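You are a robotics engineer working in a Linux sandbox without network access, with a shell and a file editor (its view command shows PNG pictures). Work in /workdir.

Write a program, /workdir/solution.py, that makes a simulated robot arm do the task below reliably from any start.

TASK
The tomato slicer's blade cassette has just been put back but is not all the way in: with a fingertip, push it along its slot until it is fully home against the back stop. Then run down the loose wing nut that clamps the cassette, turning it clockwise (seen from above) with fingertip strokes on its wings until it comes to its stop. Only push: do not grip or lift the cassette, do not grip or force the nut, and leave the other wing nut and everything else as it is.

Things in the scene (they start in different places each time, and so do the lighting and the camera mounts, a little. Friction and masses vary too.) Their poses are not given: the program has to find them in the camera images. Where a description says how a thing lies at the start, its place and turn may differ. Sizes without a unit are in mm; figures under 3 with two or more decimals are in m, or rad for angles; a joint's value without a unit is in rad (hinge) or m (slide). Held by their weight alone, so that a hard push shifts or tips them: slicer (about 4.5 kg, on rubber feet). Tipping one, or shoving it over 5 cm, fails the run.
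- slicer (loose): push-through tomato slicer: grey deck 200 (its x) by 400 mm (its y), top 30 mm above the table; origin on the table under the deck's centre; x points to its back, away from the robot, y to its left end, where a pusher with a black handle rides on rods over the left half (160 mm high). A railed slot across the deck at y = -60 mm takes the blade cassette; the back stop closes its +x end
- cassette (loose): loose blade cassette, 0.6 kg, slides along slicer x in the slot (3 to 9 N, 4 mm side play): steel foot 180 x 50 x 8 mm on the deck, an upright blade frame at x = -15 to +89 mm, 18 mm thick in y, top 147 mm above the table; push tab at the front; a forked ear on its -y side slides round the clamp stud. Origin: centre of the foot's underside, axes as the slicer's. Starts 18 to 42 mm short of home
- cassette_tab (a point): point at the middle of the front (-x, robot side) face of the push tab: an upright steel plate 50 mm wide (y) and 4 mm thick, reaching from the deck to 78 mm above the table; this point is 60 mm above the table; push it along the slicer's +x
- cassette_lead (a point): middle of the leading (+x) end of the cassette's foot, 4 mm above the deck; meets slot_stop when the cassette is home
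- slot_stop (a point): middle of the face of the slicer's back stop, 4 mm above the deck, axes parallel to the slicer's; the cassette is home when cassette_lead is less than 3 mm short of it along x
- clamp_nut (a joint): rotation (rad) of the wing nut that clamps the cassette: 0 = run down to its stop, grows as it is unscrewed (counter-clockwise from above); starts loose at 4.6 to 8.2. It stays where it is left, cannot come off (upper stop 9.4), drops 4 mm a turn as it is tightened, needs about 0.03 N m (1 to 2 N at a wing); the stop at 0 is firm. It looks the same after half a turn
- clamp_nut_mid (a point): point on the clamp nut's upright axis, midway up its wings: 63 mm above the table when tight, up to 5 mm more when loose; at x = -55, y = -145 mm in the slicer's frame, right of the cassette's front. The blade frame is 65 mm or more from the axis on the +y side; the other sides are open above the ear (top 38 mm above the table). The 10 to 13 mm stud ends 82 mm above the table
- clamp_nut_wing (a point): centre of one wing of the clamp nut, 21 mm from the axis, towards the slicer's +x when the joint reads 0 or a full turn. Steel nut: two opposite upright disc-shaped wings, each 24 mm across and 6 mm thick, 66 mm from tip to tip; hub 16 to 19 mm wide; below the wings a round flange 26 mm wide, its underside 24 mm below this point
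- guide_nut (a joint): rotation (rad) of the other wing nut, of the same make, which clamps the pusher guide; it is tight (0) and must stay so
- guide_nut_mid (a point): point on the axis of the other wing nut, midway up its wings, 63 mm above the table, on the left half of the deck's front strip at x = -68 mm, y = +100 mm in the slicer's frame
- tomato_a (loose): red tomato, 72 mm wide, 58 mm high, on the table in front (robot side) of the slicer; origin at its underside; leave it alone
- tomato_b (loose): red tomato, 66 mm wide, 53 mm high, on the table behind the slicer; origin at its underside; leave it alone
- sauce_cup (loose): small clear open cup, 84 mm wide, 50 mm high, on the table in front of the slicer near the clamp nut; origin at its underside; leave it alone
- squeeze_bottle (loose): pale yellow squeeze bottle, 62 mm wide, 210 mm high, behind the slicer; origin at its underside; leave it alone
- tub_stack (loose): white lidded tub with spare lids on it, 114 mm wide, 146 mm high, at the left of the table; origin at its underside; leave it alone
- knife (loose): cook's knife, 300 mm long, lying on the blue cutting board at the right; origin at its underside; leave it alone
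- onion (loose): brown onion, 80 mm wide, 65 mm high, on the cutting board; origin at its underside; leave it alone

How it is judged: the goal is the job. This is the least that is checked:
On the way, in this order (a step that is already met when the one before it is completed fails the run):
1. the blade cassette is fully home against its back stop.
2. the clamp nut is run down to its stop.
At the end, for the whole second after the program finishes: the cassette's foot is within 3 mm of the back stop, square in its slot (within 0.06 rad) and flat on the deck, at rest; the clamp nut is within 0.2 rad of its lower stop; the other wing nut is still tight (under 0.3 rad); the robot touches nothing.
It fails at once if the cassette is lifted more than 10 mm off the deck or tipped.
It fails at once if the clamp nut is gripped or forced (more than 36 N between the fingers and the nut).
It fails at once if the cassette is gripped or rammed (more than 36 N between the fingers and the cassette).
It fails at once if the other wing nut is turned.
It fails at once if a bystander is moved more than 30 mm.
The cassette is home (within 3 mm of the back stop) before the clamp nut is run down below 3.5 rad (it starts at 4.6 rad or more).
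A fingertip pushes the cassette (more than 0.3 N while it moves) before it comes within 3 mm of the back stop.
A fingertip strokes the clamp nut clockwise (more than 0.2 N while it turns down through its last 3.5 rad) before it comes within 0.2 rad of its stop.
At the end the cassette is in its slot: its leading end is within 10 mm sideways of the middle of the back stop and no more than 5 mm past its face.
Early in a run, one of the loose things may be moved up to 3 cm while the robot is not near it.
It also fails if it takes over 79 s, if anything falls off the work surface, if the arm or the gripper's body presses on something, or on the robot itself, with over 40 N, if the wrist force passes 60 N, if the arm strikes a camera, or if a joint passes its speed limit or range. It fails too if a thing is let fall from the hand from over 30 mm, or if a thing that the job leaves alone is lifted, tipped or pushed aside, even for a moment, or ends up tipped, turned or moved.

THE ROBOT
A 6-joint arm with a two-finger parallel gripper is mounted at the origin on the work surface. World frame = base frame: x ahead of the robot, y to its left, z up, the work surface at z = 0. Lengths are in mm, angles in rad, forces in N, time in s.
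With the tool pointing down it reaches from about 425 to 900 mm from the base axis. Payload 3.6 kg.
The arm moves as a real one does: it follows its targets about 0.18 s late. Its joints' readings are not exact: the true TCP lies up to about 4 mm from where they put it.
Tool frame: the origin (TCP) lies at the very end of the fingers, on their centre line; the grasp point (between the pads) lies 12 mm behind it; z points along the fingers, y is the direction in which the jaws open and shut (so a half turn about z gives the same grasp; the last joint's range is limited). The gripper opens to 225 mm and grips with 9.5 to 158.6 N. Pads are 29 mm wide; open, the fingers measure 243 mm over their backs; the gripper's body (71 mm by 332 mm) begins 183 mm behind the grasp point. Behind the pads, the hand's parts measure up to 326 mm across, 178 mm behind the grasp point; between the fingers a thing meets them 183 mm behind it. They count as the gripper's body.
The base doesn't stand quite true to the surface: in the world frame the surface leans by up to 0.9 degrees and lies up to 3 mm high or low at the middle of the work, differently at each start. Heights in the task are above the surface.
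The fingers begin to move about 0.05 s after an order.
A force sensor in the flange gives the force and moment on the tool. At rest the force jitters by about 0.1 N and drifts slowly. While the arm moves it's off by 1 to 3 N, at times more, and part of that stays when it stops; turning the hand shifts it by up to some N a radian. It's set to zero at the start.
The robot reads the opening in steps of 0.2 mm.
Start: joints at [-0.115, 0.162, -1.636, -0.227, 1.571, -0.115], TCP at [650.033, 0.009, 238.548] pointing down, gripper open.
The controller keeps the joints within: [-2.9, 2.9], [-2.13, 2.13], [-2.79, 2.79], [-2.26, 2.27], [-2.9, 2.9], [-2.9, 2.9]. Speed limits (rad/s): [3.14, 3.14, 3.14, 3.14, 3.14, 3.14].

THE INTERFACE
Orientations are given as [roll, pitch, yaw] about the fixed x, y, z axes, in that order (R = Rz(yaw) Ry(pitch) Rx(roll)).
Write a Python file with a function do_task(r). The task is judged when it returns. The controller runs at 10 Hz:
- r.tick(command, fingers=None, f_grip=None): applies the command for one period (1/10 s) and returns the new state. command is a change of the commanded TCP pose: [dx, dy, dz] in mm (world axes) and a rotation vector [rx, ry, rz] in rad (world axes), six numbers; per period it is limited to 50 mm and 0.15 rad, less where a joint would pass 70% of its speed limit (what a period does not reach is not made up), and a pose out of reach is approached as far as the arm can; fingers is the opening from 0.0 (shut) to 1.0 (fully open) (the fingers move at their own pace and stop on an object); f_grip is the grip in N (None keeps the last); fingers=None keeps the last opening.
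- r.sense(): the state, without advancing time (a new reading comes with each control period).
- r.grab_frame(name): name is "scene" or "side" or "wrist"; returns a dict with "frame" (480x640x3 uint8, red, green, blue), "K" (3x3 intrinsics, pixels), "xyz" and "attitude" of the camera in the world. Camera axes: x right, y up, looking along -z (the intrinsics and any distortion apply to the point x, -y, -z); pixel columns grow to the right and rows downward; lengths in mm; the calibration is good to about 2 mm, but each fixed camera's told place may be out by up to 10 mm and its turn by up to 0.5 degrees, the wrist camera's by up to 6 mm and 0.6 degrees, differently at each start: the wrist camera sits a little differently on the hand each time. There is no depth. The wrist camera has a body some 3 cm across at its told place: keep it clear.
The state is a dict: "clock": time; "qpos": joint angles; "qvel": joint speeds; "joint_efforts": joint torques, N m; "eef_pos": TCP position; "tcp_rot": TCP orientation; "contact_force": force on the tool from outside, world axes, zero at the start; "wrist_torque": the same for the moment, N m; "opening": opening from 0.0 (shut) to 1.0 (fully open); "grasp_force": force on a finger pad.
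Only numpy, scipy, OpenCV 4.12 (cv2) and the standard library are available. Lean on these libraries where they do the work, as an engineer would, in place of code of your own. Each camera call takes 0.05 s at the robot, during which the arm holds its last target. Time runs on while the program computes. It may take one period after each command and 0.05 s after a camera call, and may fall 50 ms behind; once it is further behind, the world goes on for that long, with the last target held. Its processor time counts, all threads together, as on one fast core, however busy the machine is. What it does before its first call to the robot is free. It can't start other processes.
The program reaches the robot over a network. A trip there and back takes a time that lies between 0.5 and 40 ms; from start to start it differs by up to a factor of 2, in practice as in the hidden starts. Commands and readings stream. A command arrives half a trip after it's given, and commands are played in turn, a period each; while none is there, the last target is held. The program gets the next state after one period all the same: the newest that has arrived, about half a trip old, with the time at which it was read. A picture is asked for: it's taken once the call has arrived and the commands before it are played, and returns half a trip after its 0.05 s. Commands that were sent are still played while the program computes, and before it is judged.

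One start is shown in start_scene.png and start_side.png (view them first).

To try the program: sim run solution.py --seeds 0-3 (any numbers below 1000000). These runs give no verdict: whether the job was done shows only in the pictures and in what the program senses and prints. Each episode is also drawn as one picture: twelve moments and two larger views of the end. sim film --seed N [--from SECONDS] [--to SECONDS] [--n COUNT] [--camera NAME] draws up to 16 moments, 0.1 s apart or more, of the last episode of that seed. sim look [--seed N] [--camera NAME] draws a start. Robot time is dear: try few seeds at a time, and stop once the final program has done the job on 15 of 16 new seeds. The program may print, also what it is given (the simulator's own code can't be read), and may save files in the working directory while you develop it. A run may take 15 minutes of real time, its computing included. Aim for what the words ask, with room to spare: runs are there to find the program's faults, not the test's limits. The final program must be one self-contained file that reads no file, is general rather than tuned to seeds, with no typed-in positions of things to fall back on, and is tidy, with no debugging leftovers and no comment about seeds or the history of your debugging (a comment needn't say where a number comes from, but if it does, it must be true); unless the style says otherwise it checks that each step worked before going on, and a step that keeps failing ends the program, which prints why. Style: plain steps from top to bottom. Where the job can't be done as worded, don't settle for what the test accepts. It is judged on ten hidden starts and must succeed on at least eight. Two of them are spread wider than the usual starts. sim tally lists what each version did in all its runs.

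View /workdir/start_scene.png

View /workdir/start_side.png

```bash
cd /workdir; ls -la; sim --help; nproc; python3 -c "import cv2,scipy,numpy;print(cv2.__version__,scipy.__version__,numpy.__version__)"
```

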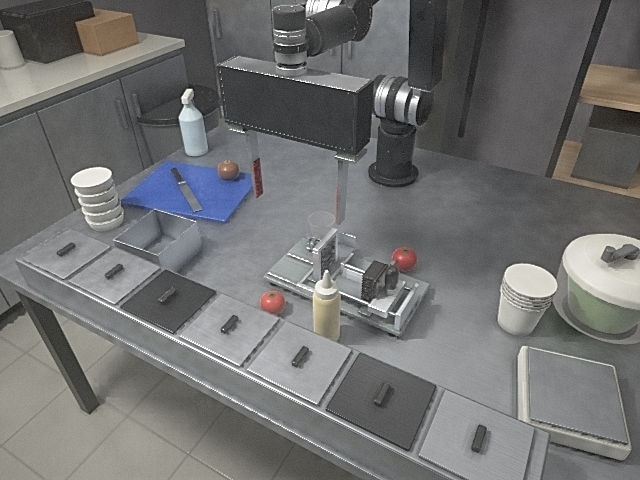

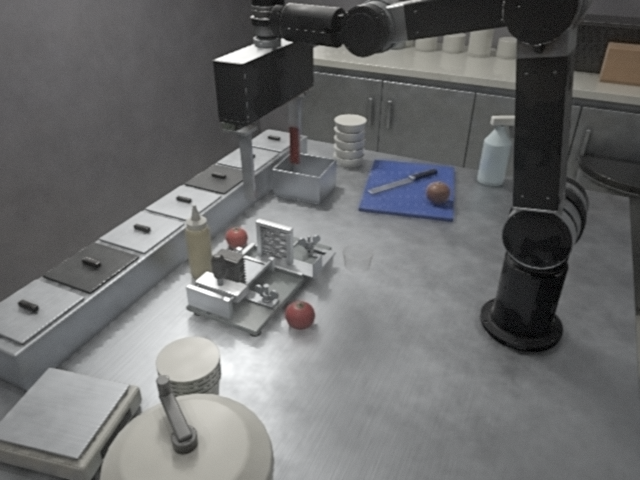

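```text
total 876
drwxr-xr-x  3 agent agent   4096 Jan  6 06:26 .
drwxr-xr-x 23 root  root    4096 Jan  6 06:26 ..
drwxr-xr-x  2 agent agent   4096 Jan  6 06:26 pics
-rw-r--r--  1 agent agent 486964 Jan  1  1970 start_scene.png
-rw-r--r--  1 agent agent 396352 Jan  1  1970 start_side.png
usage: sim [-h] {run,look,film,tally} ...

positional arguments:
  {run,look,film,tally}

options:
  -h, --help            show this help message and exit
4
4.12.0 1.16.1 2.3.5
```

```bash
cd /workdir; for c in run look film tally; do sim $c --help; done; ls pics; sim look --seed 0 --camera wrist; sim look --seed 1 --camera wrist; ls pics
```

```text
usage: sim run [-h] [--seeds SEEDS] [--film] program

positional arguments:
  program

options:
  -h, --help     show this help message and exit
  --seeds SEEDS
  --film
usage: sim look [-h] [--seed SEED] [--camera CAMERA]

options:
  -h, --help       show this help message and exit
  --seed SEED
  --camera CAMERA
usage: sim film [-h] [--seed SEED] [--from START] [--to STOP] [--n N]
                [--camera CAMERA]

options:
  -h, --help       show this help message and exit
  --seed SEED
  --from START
  --to STOP
  --n N
  --camera CAMERA
usage: sim tally [-h] [program]

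positional arguments:
  program

options:
  -h, --help  show this help message and exit
picture: /workdir/pics/look_1.png
picture: /workdir/pics/look_2.png
look_1.png
look_2.png
```

View /workdir/pics/look_1.png

View /workdir/pics/look_2.png

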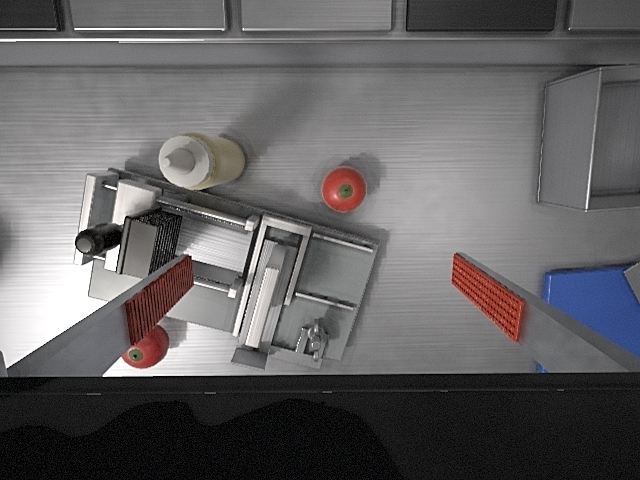

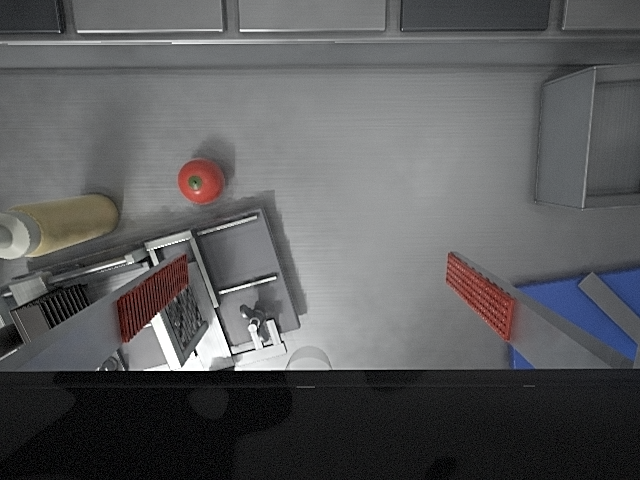

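```bash
cd /workdir; mkdir -p data; cat > c0.py <<'E'
import numpy as np, pickle, time
from scipy.spatial.transform import Rotation as R
def do_task(r):
    out=[]
    def snap(n):
        f=r.grab_frame(n); f=dict(f); f['state']=r.sense(); f['name']=n; out.append(f)
        print(n,{k:np.round(v,3).tolist() for k,v in f.items() if k not in('frame','state','name')})
    print(r.sense())
    for n in('scene','side','wrist'): snap(n)
    def mv(d,n,fi=None):
        for i in range(n): r.tick(list(np.array(d)/n),fingers=fi)
        for i in range(6): s=r.tick([0]*6)
        print(s)
    mv([-100,0,60,0,0,0],8); snap('wrist')
    mv([0,80,0,0,0,0],8); snap('wrist')
    mv([0,-80,-40,0,0,0],30,0.0); snap('wrist'); snap('scene'); snap('side')
    pickle.dump(out,open('data/c0_%d.pkl'%(int(out[0]['xyz'][0]*1000)%100000),'wb'))
E
sim run c0.py --seeds 0-1; ls data
```

```text
seed 0: ran (8.24 s, 0.06 s of it while the program computed)
  peaks (forces smoothed over 0.04 s; joint_speed as a share of its limit): {'wrist_N': 3.26, 'joint_speed': 0.1}
  printed:
    {'clock': 0.0, 'qpos': array([-0.11530733,  0.16183638, -1.63627334, -0.22642057,  1.5708062 ,
           -0.11533053]), 'qvel': array([ 0.00094457, -0.0006393 , -0.00137889, -0.00049753, -0.00174605,
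           -0.00020481]), 'joint_efforts': array([-3.92236890e-01, -5.08263187e+01,  4.59668575e+01, -1.11330919e+01,
           -6.34898120e-02,  2.38040225e-02]), 'eef_pos': array([6.49739361e+02, 4.02921544e-02, 2.38048302e+02]), 'tcp_rot': array([-3.14148011e+00,  8.85752782e-04,  2.32390735e-05]), 'contact_force': array([0., 0., 0.]), 'wrist_torque': array([-6.66503297e-05, -9.37791432e-04,  5.67279790e-04]), 'grasp_force': 0.0, 'opening': 0.999933291826025}
    scene {'K': [[474.662, 0.0, 315.259], [0.0, 474.662, 236.324], [0.0, 0.0, 1.0]], 'xyz': [1473.504, 486.736, 891.068], 'attitude': [0.909, -0.018, 2.084]}
    side {'K': [[537.719, 0.0, 310.004], [0.0, 537.719, 236.495], [0.0, 0.0, 1.0]], 'xyz': [40.401, 1097.014, 870.38], 'attitude': [0.988, 0.006, -2.714]}
    wrist {'K': [[350.884, 0.0, 319.333], [0.0, 350.884, 236.067], [0.0, 0.0, 1.0]], 'xyz': [742.861, 2.025, 533.131], 'attitude': [-0.225, -0.0, -1.57]}
    {'clock': 1.575, 'qpos': array([-0.13632481, -0.09259372, -1.72516514, -0.06165564,  1.57079597,
           -0.13612011]), 'qvel': array([-2.50323602e-03, -1.77437020e-03, -1.89291194e-03,  2.06623999e-03,
           -2.55025315e-04,  3.30156212e-05]), 'joint_efforts': array([-1.32044045e+01, -6.30588595e+01,  2.54912642e+01, -4.68590373e+00,
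            4.65491326e-02, -1.81812507e+00]), 'eef_pos': array([5.50140949e+02, 2.43140306e-02, 2.98381334e+02]), 'tcp_rot': array([-3.14157679e+00,  1.18393071e-04, -2.04696561e-04]), 'contact_force': array([0.4376676 , 0.3035474 , 0.20052839]), 'wrist_torque': array([ 0.01035642, -0.01288488,  0.00440003]), 'grasp_force': 0.0, 'opening': 0.999933291826025}
    wrist {'K': [[350.884, 0.0, 319.333], [0.0, 350.884, 236.067], [0.0, 0.0, 1.0]], 'xyz': [643.027, 2.005, 593.566], 'attitude': [-0.224, -0.0, -1.571]}
    {'clock': 3.0417, 'qpos': array([ 0.00927417, -0.07937299, -1.71316159, -0.06155071,  1.5708116 ,
            0.00942924]), 'qvel': array([ 4.31636572e-04,  1.31318563e-03,  1.21848570e-03, -1.57948220e-05,
           -8.95438013e-04,  2.40967005e-04]), 'joint_efforts': array([ 12.74982138,  -9.75824585,  58.90059644, -13.15099941,
            -0.1666671 ,   1.87675512]), 'eef_pos': array([549.43309017,  79.89482037, 298.13221097]), 'tcp_rot': array([-3.14159097e+00,  1.44163890e-03, -1.55080652e-04]), 'contact_force': array([-0.19264008, -0.18175002,  0.03408468]), 'wrist_torque': array([-0.02397114, -0.00153167,  0.00380801]), 'grasp_force': 0.0, 'opening': 0.999933291826025}
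    wrist {'K': [[350.884, 0.0, 319.333], [0.0, 350.884, 236.067], [0.0, 0.0, 1.0]], 'xyz': [642.715, 81.903, 593.175], 'attitude': [-0.225, -0.0, -1.571]}
    {'clock': 6.7083, 'qpos': array([-0.13631386, -0.08179632, -1.83204155, -0.17976075,  1.57080953,
           -0.13637058]), 'qvel': array([-4.28305110e-05,  2.11847141e-03, -1.60707580e-03,  3.79951261e-04,
           -6.17796494e-04, -3.37037416e-04]), 'joint_efforts': array([-13.34355544,  -9.20338733,  25.06970303, -18.03951996,
            -0.11640144,  -1.83780426]), 'eef_pos': array([5.50053146e+02, 4.76860335e-02, 2.58663432e+02]), 'tcp_rot': array([ 3.14156334e+00, -3.10748313e-04,  5.67230087e-05]), 'contact_force': array([-0.29075571,  0.45114779,  0.24962183]), 'wrist_torque': array([ 0.0209597 , -0.00207974, -0.00880095]), 'grasp_force': 0.0, 'opening': 0.0017166236769545495}
    wrist {'K': [[350.884, 0.0, 319.333], [0.0, 350.884, 236.067], [0.0, 0.0, 1.0]], 'xyz': [642.82, 2.064, 553.861], 'attitude': [-0.224, -0.0, -1.57]}
    scene {'K': [[474.662, 0.0, 315.259], [0.0, 474.662, 236.324], [0.0, 0.0, 1.0]], 'xyz': [1473.504, 486.736, 891.068], 'attitude': [0.909, -0.018, 2.084]}
    side {'K': [[537.719, 0.0, 310.004], [0.0, 537.719, 236.495], [0.0, 0.0, 1.0]], 'xyz': [40.401, 1097.014, 870.38], 'attitude': [0.988, 0.006, -2.714]}
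seed 1: ran (8.16 s)
  peaks (forces smoothed over 0.04 s; joint_speed as a share of its limit): {'wrist_N': 3.2, 'joint_speed': 0.1}
  printed:
    {'clock': 0.0, 'qpos': array([-0.11529758,  0.16184667, -1.63628945, -0.22643353,  1.57080409,
           -0.11529301]), 'qvel': array([-5.84968118e-04,  2.62889694e-04, -1.27503909e-03, -1.42447814e-05,
            1.87572384e-03,  1.56511985e-03]), 'joint_efforts': array([ 4.97093533e-02, -5.89655117e+01,  4.60586571e+01, -1.11729033e+01,
            5.04877922e-02,  5.49045542e-02]), 'eef_pos': array([6.49736378e+02, 4.61509172e-02, 2.38035487e+02]), 'tcp_rot': array([-3.14148068e+00,  8.99365054e-04, -4.52433033e-06]), 'contact_force': array([0., 0., 0.]), 'wrist_torque': array([0.01086954, 0.00724594, 0.00409576]), 'grasp_force': 0.0, 'opening': 0.999933291826025}
    scene {'K': [[474.662, 0.0, 315.259], [0.0, 474.662, 236.324], [0.0, 0.0, 1.0]], 'xyz': [1470.022, 516.795, 869.152], 'attitude': [0.904, 0.01, 2.106]}
    side {'K': [[537.719, 0.0, 310.004], [0.0, 537.719, 236.495], [0.0, 0.0, 1.0]], 'xyz': [67.409, 1101.964, 859.627], 'attitude': [0.998, -0.011, -2.736]}
    wrist {'K': [[350.884, 0.0, 319.333], [0.0, 350.884, 236.067], [0.0, 0.0, 1.0]], 'xyz': [742.86, 2.014, 533.136], 'attitude': [-0.225, -0.0, -1.57]}
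    {'clock': 1.5667, 'qpos': array([-0.13633787, -0.09261252, -1.725172  , -0.06167409,  1.57079067,
           -0.13613152]), 'qvel': array([-1.95741044e-04, -3.24807053e-03, -5.51656146e-04,  1.11857558e-03,
           -6.62030362e-05, -1.99602334e-03]), 'joint_efforts': array([-1.29118134e+01, -6.24453248e+01,  2.56141640e+01, -4.76497282e+00,
           -2.12207995e-02, -1.84007894e+00]), 'eef_pos': array([5.50144633e+02, 1.45461715e-02, 2.98392015e+02]), 'tcp_rot': array([-3.14158617e+00,  8.90028259e-05, -2.06348705e-04]), 'contact_force': array([0.35344573, 0.0692485 , 0.18952629]), 'wrist_torque': array([-0.00797507,  0.00697989,  0.0001673 ]), 'grasp_force': 0.0, 'opening': 0.999933291826025}
    wrist {'K': [[350.884, 0.0, 319.333], [0.0, 350.884, 236.067], [0.0, 0.0, 1.0]], 'xyz': [643.018, 1.999, 593.581], 'attitude': [-0.224, -0.0, -1.571]}
    {'clock': 3.025, 'qpos': array([ 0.00928415, -0.07939174, -1.71317229, -0.06154539,  1.57079982,
            0.00943785]), 'qvel': array([ 1.68339989e-03,  9.57680383e-04,  7.77975681e-04, -1.70994485e-03,
            7.45601769e-05,  6.88234754e-04]), 'joint_efforts': array([ 12.93737442,  -9.11482086,  58.99505112, -13.14332157,
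            -0.07100579,   1.82641142]), 'eef_pos': array([549.42554388,  79.89567291, 298.13499338]), 'tcp_rot': array([ 3.14158256e+00,  1.43879923e-03, -1.53711734e-04]), 'contact_force': array([ 0.04157027, -0.32766075,  0.29735078]), 'wrist_torque': array([-0.01295946,  0.00246856, -0.01138128]), 'grasp_force': 0.0, 'opening': 0.999933291826025}
    wrist {'K': [[350.884, 0.0, 319.333], [0.0, 350.884, 236.067], [0.0, 0.0, 1.0]], 'xyz': [642.715, 81.896, 593.178], 'attitude': [-0.225, -0.0, -1.571]}
    {'clock': 6.6917, 'qpos': array([-0.136313  , -0.08181786, -1.83204038, -0.17975207,  1.57080871,
           -0.13637459]), 'qvel': array([-0.00043432,  0.00169475,  0.0007588 ,  0.00012684,  0.00064722,
            0.0016819 ]), 'joint_efforts': array([-12.92974105,  -8.72534074,  25.24190014, -18.12575159,
            -0.03193241,  -1.86490823]), 'eef_pos': array([5.50050743e+02, 4.81662015e-02, 2.58673754e+02]), 'tcp_rot': array([ 3.14156062e+00, -3.24533469e-04,  6.15926424e-05]), 'contact_force': array([0.14962052, 0.59241091, 0.75588622]), 'wrist_torque': array([ 0.01171853, -0.01603622,  0.01600799]), 'grasp_force': 0.0, 'opening': 0.0017166236769545495}
    wrist {'K': [[350.884, 0.0, 319.333], [0.0, 350.884, 236.067], [0.0, 0.0, 1.0]], 'xyz': [642.819, 2.054, 553.863], 'attitude': [-0.224, -0.0, -1.57]}
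    scene {'K': [[474.662, 0.0, 315.259], [0.0, 474.662, 236.324], [0.0, 0.0, 1.0]], 'xyz': [1470.022, 516.795, 869.152], 'attitude': [0.904, 0.01, 2.106]}
    side {'K': [[537.719, 0.0, 310.004], [0.0, 537.719, 236.495], [0.0, 0.0, 1.0]], 'xyz': [67.409, 1101.964, 859.627], 'attitude': [0.998, -0.011, -2.736]}
seed 0 drawn, picture: /workdir/pics/film_2_0.png
seed 1 drawn, picture: /workdir/pics/film_2_1.png
2 run
c0_70021.pkl
c0_73503.pkl
```

```bash
cd /workdir; cat > v.py <<'E'
import pickle,cv2,numpy as np
for n,p in enumerate(['data/c0_73503.pkl','data/c0_70021.pkl']):
    o=pickle.load(open(p,'rb')); print(o[2].keys())
    w=[f['frame'][:,:,::-1] for f in o]
    cv2.imwrite(f'pics/a{n}.png',np.vstack([np.hstack([w[3],w[4]]),np.hstack([w[5],w[7]])]))
    cv2.imwrite(f'pics/b{n}.png',cv2.resize(w[4][130:380,130:500],None,fx=4,fy=4,interpolation=cv2.INTER_CUBIC))
E
python3 v.py
```

View /workdir/pics/a0.png

View /workdir/pics/b0.png

View /workdir/pics/b1.png

```text
dict_keys(['frame', 'K', 'xyz', 'attitude', 'state', 'name'])
dict_keys(['frame', 'K', 'xyz', 'attitude', 'state', 'name'])
```

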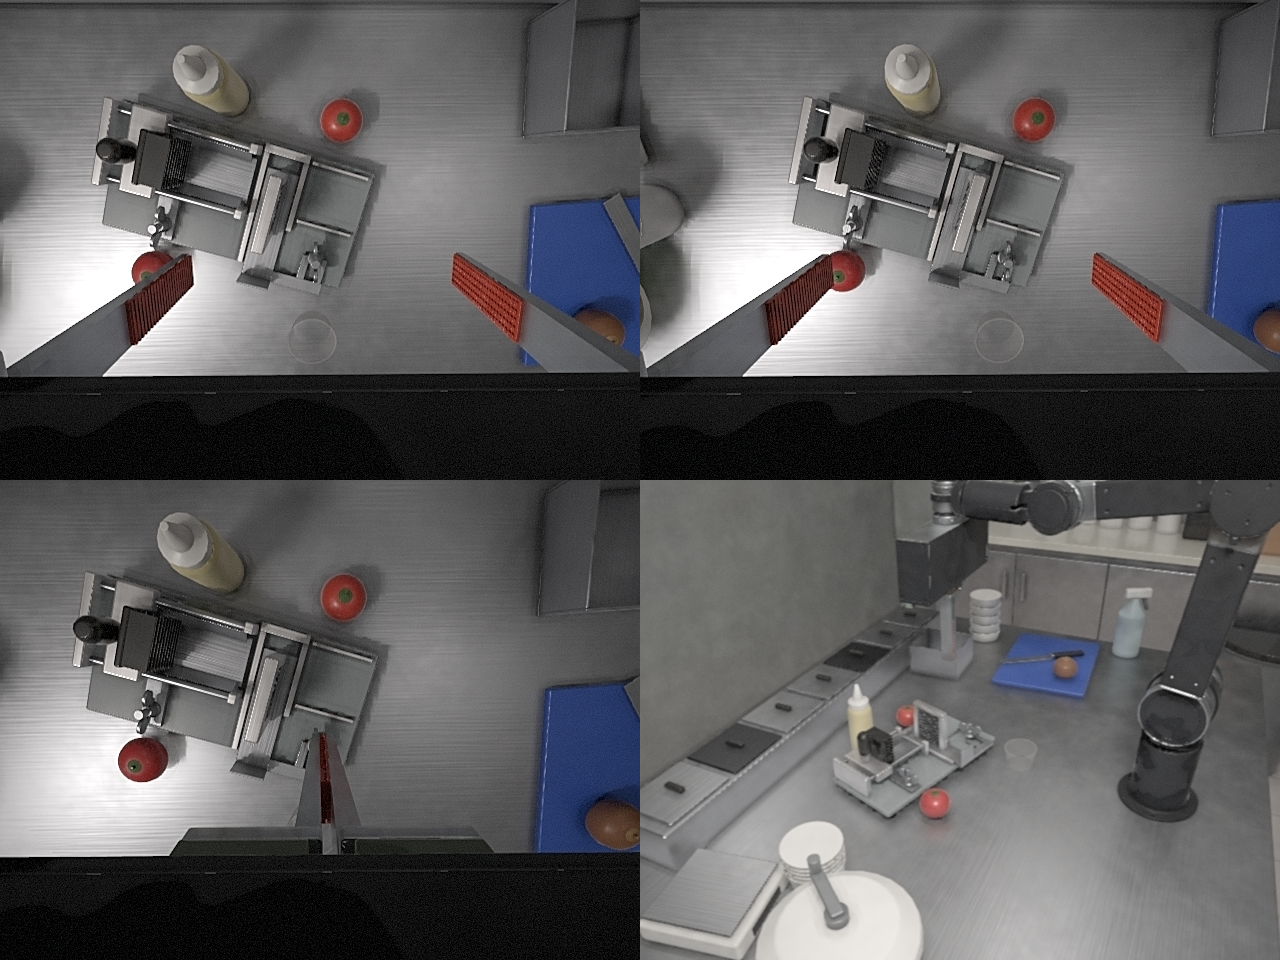

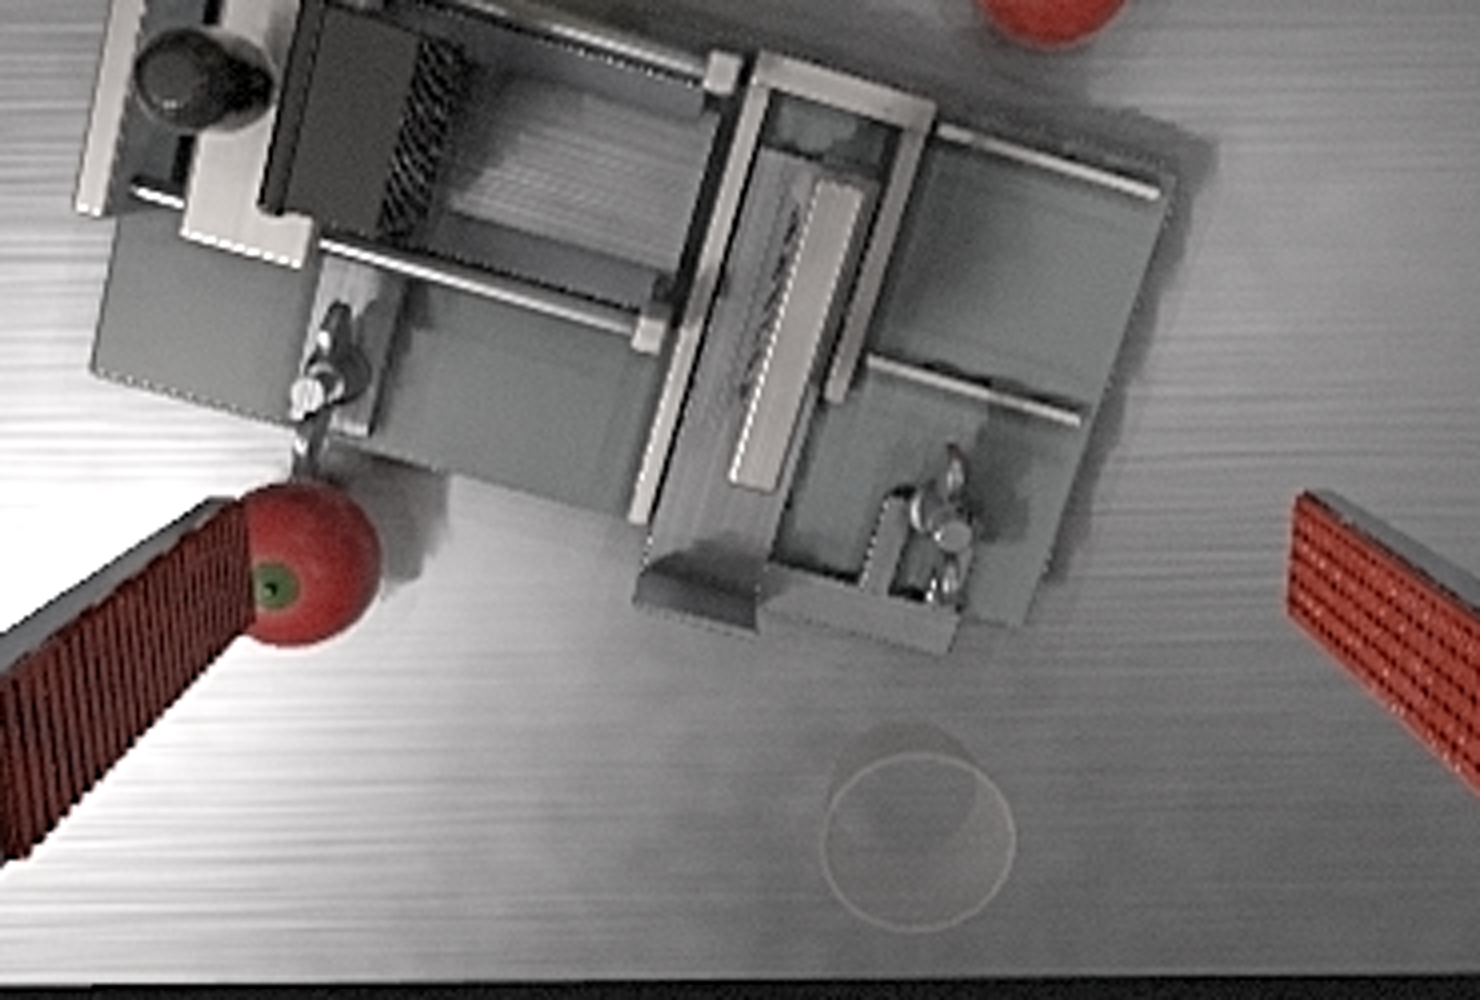

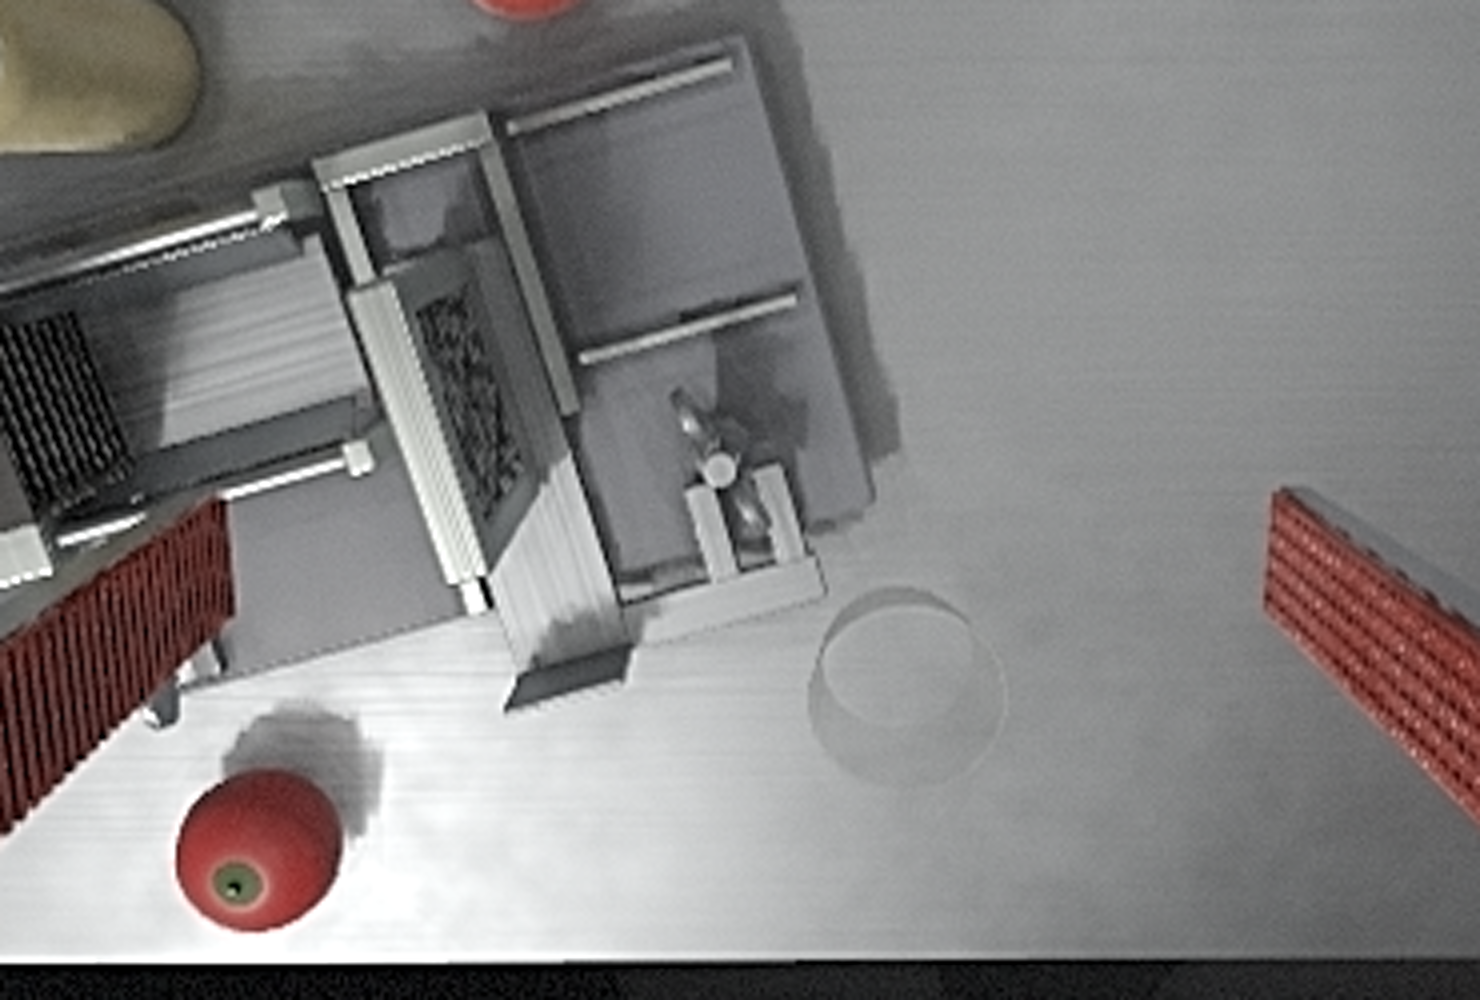

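```bash
cd /workdir; cat > g.py <<'E'
import pickle,cv2,numpy as np
from scipy.spatial.transform import Rotation as R
from scipy.optimize import least_squares
def cam(f): return R.from_euler('xyz',f['attitude']).as_matrix()@np.diag([1,-1,-1]),np.array(f['xyz']),np.array(f['K'])
def proj(f,P):
    Rc,t,K=cam(f); q=(P-t)@Rc@K.T; return q[...,:2]/q[...,2:]
def W(p,P): return P@R.from_euler('z',p[2]).as_matrix().T+[p[0],p[1],p[3]]
def rect(f,p,z,s=3,xr=(-150,130),yr=(-230,230)):
    X,Y=np.meshgrid(np.arange(xr[1],xr[0],-1/s),np.arange(yr[1],yr[0],-1/s),indexing='ij')
    uv=proj(f,W(p,np.dstack([X,Y,0*X+z]))).astype('f4')
    im=cv2.remap(np.ascontiguousarray(f['frame'][:,:,::-1]),uv[...,0],uv[...,1],cv2.INTER_CUBIC)
    for x in range(-140,xr[1],20):
        v=int((xr[1]-x)*s); cv2.putText(im,str(x),(0,v),0,.4,(0,255,255)); im[v,::9]=(0,255,255)
    for y in range(-220,yr[1],20):
        u=int((yr[1]-y)*s); cv2.putText(im,str(y),(u,12),0,.4,(0,255,255)); im[::9,u]=(0,255,255)
    return im
if __name__=='__main__':
  for n,(pk,uv,P) in enumerate([('data/c0_73503.pkl',[(92,372),(1175,178),(1022,628)],[(-100,200,30),(100,-200,30),(-100,-200,30)]),
     ('data/c0_70021.pkl',[(742,36),(875,497),(190,685)],[(100,-200,30),(-100,-200,30),(-100,90,30)])]):
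    o=pickle.load(open(pk,'rb')); f=o[4]
    uv=(np.array(uv)+.5)/4-.5+130
    k=3 if n==0 else 2
    s=least_squares(lambda p:np.r_[(proj(f,W(p,np.array(P[:k],float)))-uv[:k]).ravel(),p[3]*.01],[700,100,0,0]); print(s.x,s.fun)
    cv2.imwrite(f'pics/r{n}.png',rect(f,s.x,30))
    cv2.imwrite(f'pics/f{n}.png',np.vstack([cv2.resize(np.hstack([o[3]['frame'][230:390,40:220,::-1],o[3]['frame'][230:390,430:610,::-1]]),None,fx=4,fy=4,interpolation=cv2.INTER_CUBIC),cv2.resize(o[5]['frame'][230:390,140:500,::-1],None,fx=4,fy=4,interpolation=cv2.INTER_CUBIC)]))
    s=f['state'];Rt=R.from_euler('xyz',s['tcp_rot']).as_matrix()
    print(Rt.T@(f['xyz']-s['eef_pos']),Rt.T@cam(f)[0])
    for P in([14.5,112.5,0],[-14.5,112.5,0],[14.5,-112.5,0],[-14.5,-112.5,0]): print(proj(f,Rt@P+s['eef_pos']))
E
python3 g.py; for s in 2 3 4 5 6 7 8 9 10; do sim look --seed $s --camera wrist; done; python3 -c "
import cv2,numpy as np
a=[cv2.imread(f'pics/look_{i}.png') for i in range(3,12)]
cv2.imwrite('pics/m.png',np.vstack([np.hstack([x[:390] for x in a[i:i+3]]) for i in (0,3,6)]))"
```

View /workdir/pics/r0.png

View /workdir/pics/f0.png

View /workdir/pics/m.png

```text
[ 5.74972431e+02  1.34869700e+02 -2.83235300e-01 -3.60199369e+00] [ 0.39281894  0.3176038   0.68644383 -0.70701823 -1.14911723  0.4299686
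 -0.03601994]
[  92.84984554   -1.99511711 -295.16199863] [[ 3.04509375e-04 -9.75017170e-01 -2.22129300e-01]
 [ 9.99999864e-01  2.02704990e-04  4.81109374e-04]
 [-4.24063183e-04 -2.22129416e-01  9.75017099e-01]]
[450.775372   248.54062253]
[448.04888642 280.1140332 ]
[192.09060206 248.49260156]
[194.71133191 280.07797431]
[ 5.16504688e+02  2.51690591e+02  2.88339500e-01 -1.97965165e+01] [-0.00262792 -0.00854452  0.00282989  0.00995933 -0.19796516]
[  92.8523857    -1.98373772 -295.14162443] [[ 3.00756330e-04 -9.75012325e-01 -2.22150571e-01]
 [ 9.99999857e-01  1.94951745e-04  4.98202334e-04]
 [-4.42444774e-04 -2.22150689e-01  9.75012244e-01]]
[450.76377071 248.54069469]
[448.03724299 280.11559239]
[192.06288332 248.49483382]
[194.68473197 280.08204009]
picture: /workdir/pics/look_3.png
picture: /workdir/pics/look_4.png
picture: /workdir/pics/look_5.png
picture: /workdir/pics/look_6.png
picture: /workdir/pics/look_7.png
picture: /workdir/pics/look_8.png
picture: /workdir/pics/look_9.png
picture: /workdir/pics/look_10.png
picture: /workdir/pics/look_11.png
```

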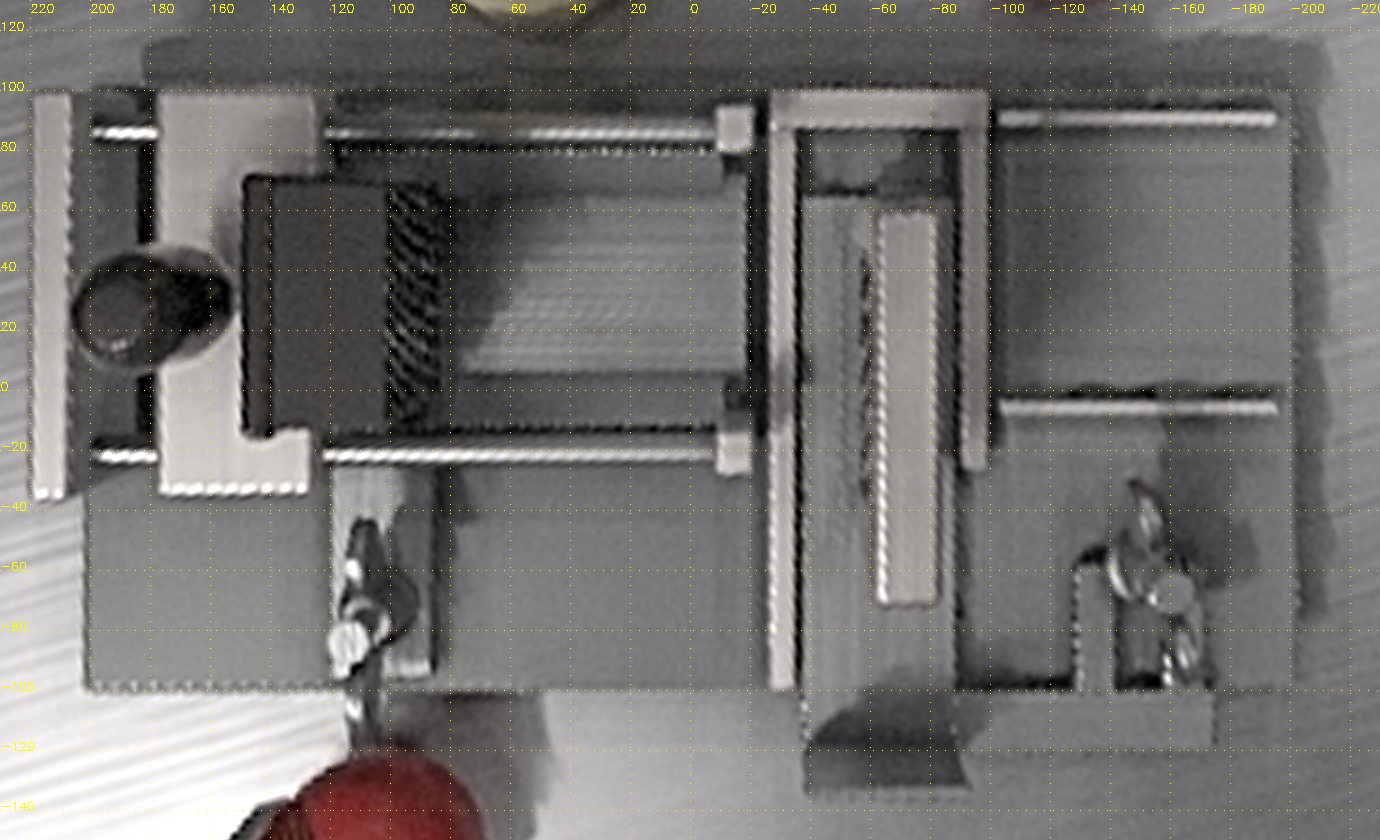

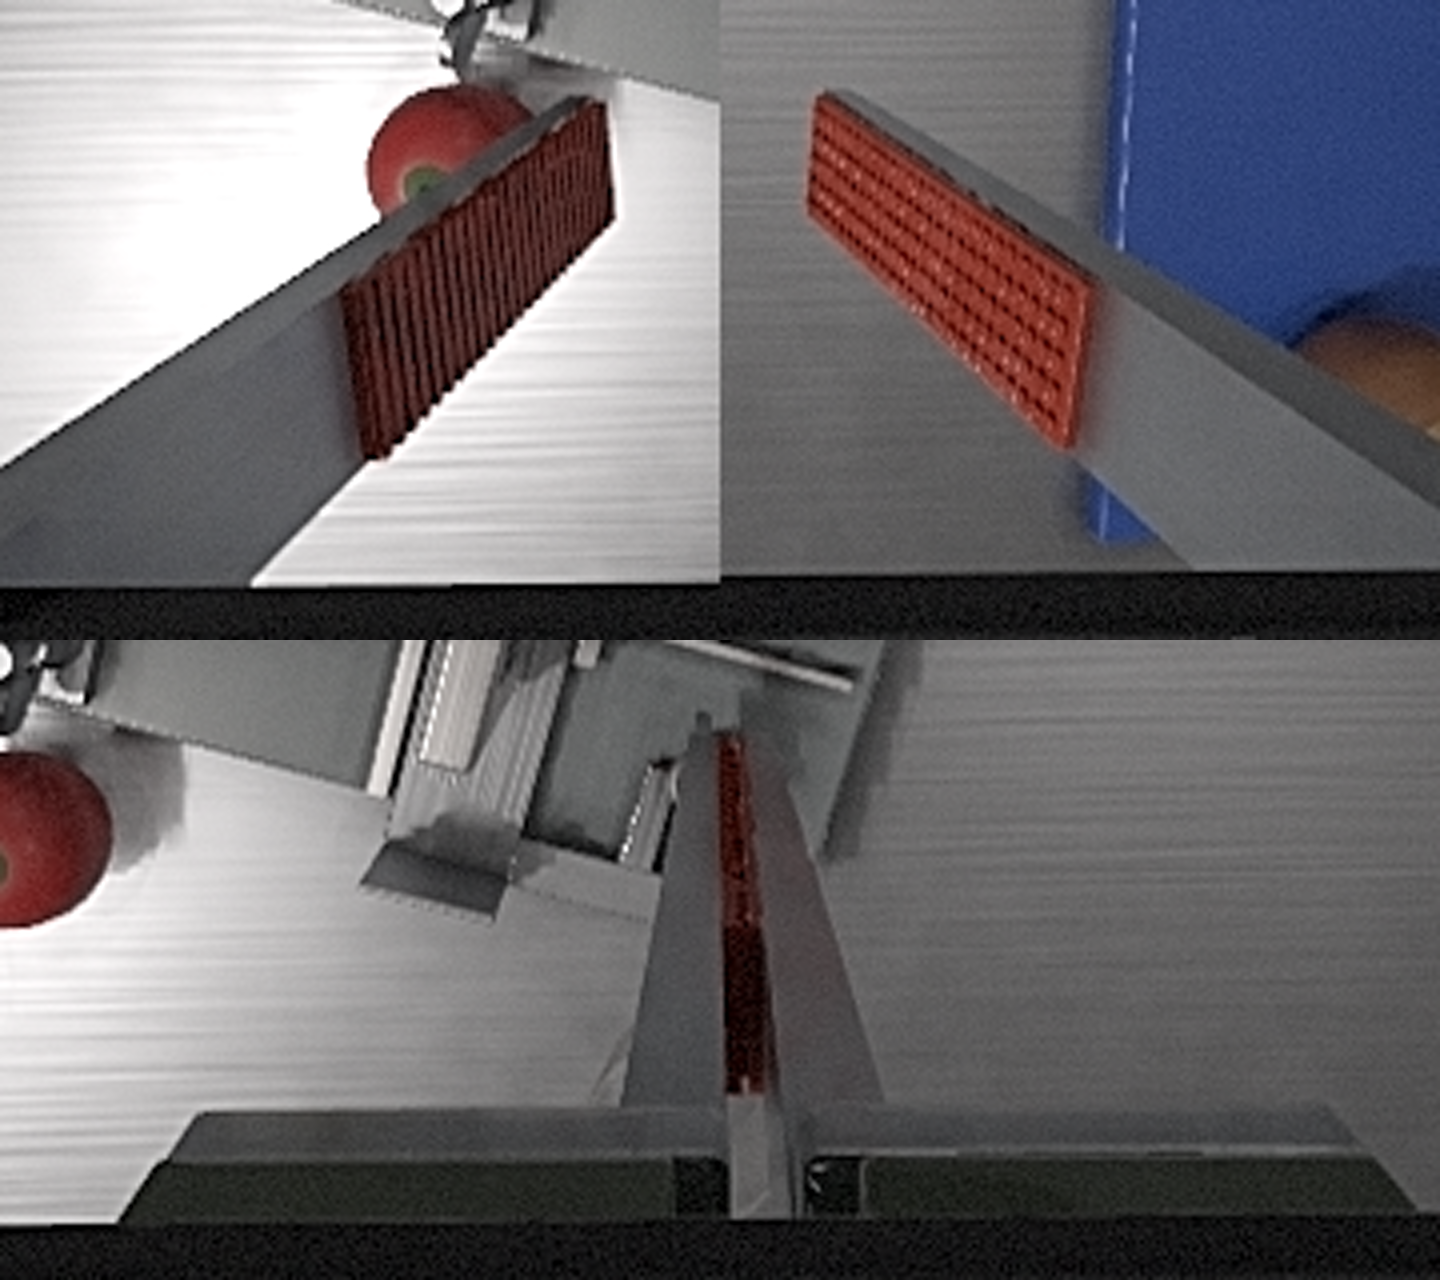

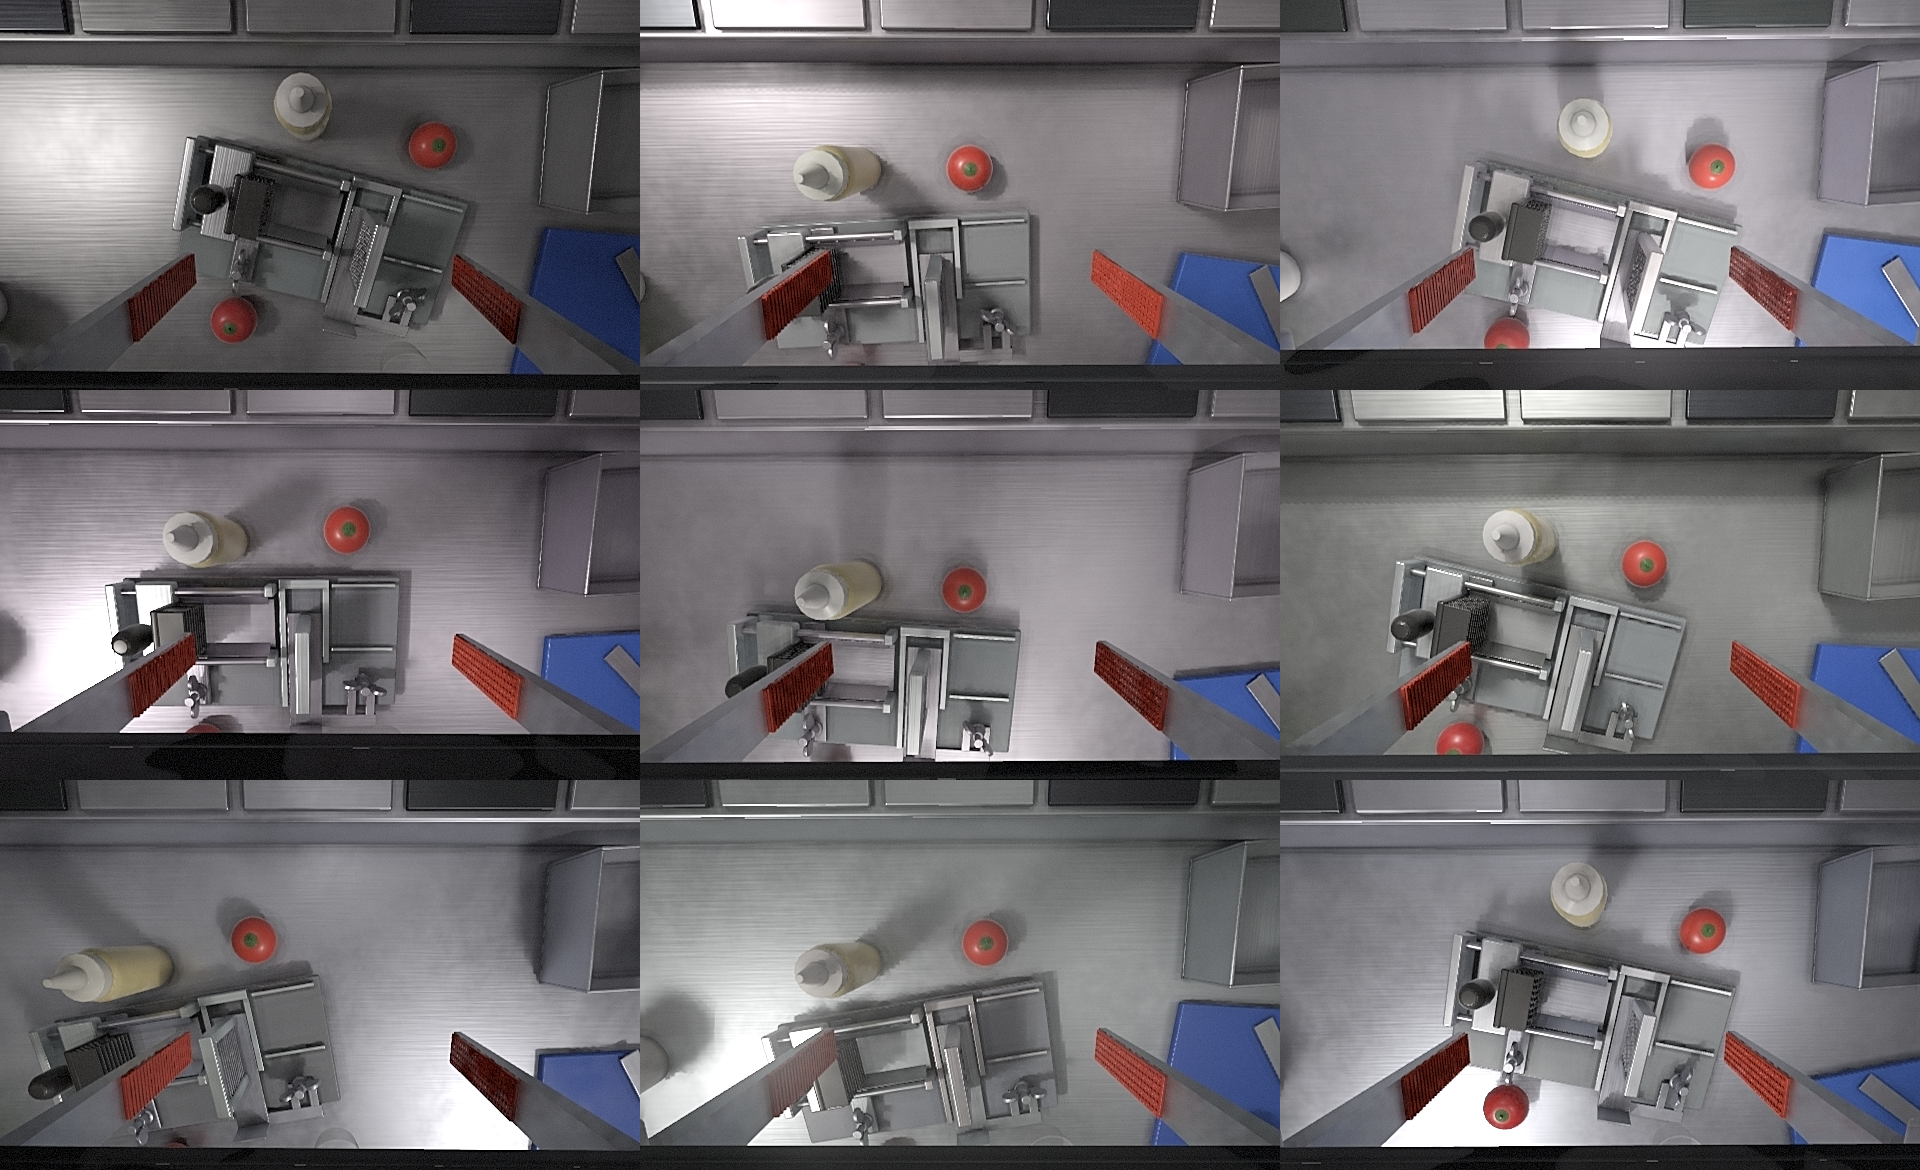

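```bash
cd /workdir; cat > co.py <<'E'
import numpy as np, cv2, pickle, time
from scipy.spatial.transform import Rotation as R
def cam(f): return R.from_euler('xyz',f['attitude']).as_matrix()@np.diag([1,-1,-1]),np.array(f['xyz']),np.array(f['K'])
def proj(f,P):
    Rc,t,K=cam(f); q=(P-t)@Rc@K.T; return q[...,:2]/q[...,2:]
def W(p,P): return P@R.from_euler('z',p[2]).as_matrix().T+[p[0],p[1],0]
E=[(-100,-200,100,-200,30),(-100,-20,-100,200,30),(100,-200,100,-100,30),(-100,200,-40,200,30),
(-95,-25,98,-25,45),(-95,-33,88,-33,45),(-22,-87,88,-87,45),(-22,-95,98,-95,45),(100,-95,100,-25,45),(88,-87,88,-33,45),
(93,-190,93,-102,30),(87,-190,87,-102,30),(-2,-190,-2,-102,30),(-8,-190,-8,-102,30),
(-12,-8,-12,110,70),(-18,-8,-18,110,70),(88,-8,88,110,70),(82,-8,82,110,70)]
def coarse(f):
    g=np.log(cv2.GaussianBlur(cv2.cvtColor(f['frame'],cv2.COLOR_RGB2GRAY).astype('f4'),(0,0),1.0)+20)
    Rc,t,K=cam(f); c=t+Rc[:,2]*(-t[2]/Rc[2,2]); s=3.; nx,ny=220,340; best=[]
    T={}
    for x0,y0,x1,y1,z in E:
        im=T.setdefault((z,int(x0!=x1)),np.zeros((71,141),'f4'))
        cv2.line(im,(round(y0/s)+70,round(x0/s)+35),(round(y1/s)+70,round(x1/s)+35),1.)
    for yaw in np.arange(-.8,.81,.025):
        Rz=R.from_euler('z',yaw).as_matrix(); o=c+Rz@[-s*nx/2+60,-s*ny/2,0]; sc=0
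        for z in (30,45,70):
            H=K@Rc.T@np.c_[Rz[:,1]*s,Rz[:,0]*s,[o[0],o[1],z]-t]
            im=cv2.warpPerspective(g,H,(ny,nx),flags=cv2.WARP_INVERSE_MAP|cv2.INTER_LINEAR,borderMode=cv2.BORDER_REPLICATE)
            d=np.abs(cv2.Sobel(im,-1,0,1)),np.abs(cv2.Sobel(im,-1,1,0))
            e=(d[0]-d[1])/(d[0]+d[1]+.4); e-=cv2.blur(e,(9,9))
            for k in(0,1):
                if (z,k) in T: sc=sc+cv2.matchTemplate(e,T[z,k],cv2.TM_CCORR)*(1-2*k)
        _,v,_,(j,i)=cv2.minMaxLoc(sc); p=o+Rz@[(i+35)*s,(j+70)*s,0]; best.append((v,p[0],p[1],yaw))
    best=np.array(best); b=best[best[:,0].argmax()]
    print('coarse',b.round(3),best[abs(best[:,3]-b[3])>.12,0].max())
    return b[1:]
def do_task(r):
    out=[]; s=r.sense(); cur=[s['eef_pos'].copy(),R.from_euler('xyz',s['tcp_rot'])]
    def snap():
        f=dict(r.grab_frame('wrist')); f['state']=r.sense(); out.append(f); return f
    def go(p,yaw,tilt=(0,0),fi=None,n=None):
        Rt=R.from_euler('xyz',[np.pi+tilt[0],tilt[1],yaw]); d=np.r_[p-cur[0],(Rt*cur[1].inv()).as_rotvec()]
        n=n or int(max(np.linalg.norm(d[:3])/18,np.linalg.norm(d[3:])/.07,4))
        w=np.sin(np.pi*(np.arange(n)+.5)/n); w/=w.sum()
        for a in w: r.tick(d*a,fingers=fi,f_grip=20)
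        for i in range(5): s=r.tick([0]*6)
        cur[:]=np.array(p,float),Rt
        print(round(s['clock'],1),(s['eef_pos']-p).round(1),s['qpos'].round(2),s['contact_force'].round(1),round(s['opening'],3))
    snap(); go([530,80,320],0); p=coarse(snap())
    for q,y,t in [((-70,-60,240),0,(0,0)),((-40,-100,240),.7,(0,0)),((-40,-40,240),-.7,(0,0)),((-60,-60,240),0,(.25,-.15)),((-60,-60,240),0,(-.25,.15))]:
        go(W(p,np.array(q)),p[2]+y,t); snap()
    go(W(p,np.array([-120,-60,200])),p[2],fi=0,n=20); snap()
    for q in [(-165,-60,115),(-120,-145,115),(-120,-190,115)]:
        go(W(p,np.array(q)),p[2]); snap()
    pickle.dump((p,out),open('data/c1_%d_%d.pkl'%(p[0],p[1]),'wb'))
if __name__=='__main__':
  for pk in ['data/c0_73503.pkl','data/c0_70021.pkl']:
    o=pickle.load(open(pk,'rb'))
    for i in (2,3,4,5): t=time.process_time();coarse(o[i]);print(time.process_time()-t)
E
python3 co.py
```

```text
coarse [ 1.57745e+02  5.73470e+02  1.32677e+02 -3.00000e-01] 59.535160064697266
0.785323231
coarse [ 2.04105e+02  5.77000e+02  1.34195e+02 -3.00000e-01] 60.845726013183594
0.7531776450000001
coarse [ 1.68029e+02  5.74512e+02  1.34173e+02 -2.75000e-01] 66.04195404052734
0.695489254
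coarse [ 2.00029e+02  5.76580e+02  1.34004e+02 -3.00000e-01] 63.015098571777344
0.6436062080000005
coarse [9.90990e+01 5.19976e+02 2.51591e+02 2.50000e-01] 65.29885864257812
0.7023265470000002
coarse [1.68035e+02 5.21363e+02 2.51818e+02 2.75000e-01] 53.15998458862305
0.705709358
coarse [1.51849e+02 5.21261e+02 2.50923e+02 2.75000e-01] 53.724395751953125
0.6963116569999999
coarse [1.92258e+02 5.20950e+02 2.52275e+02 2.75000e-01] 66.79090881347656
0.713185867
```

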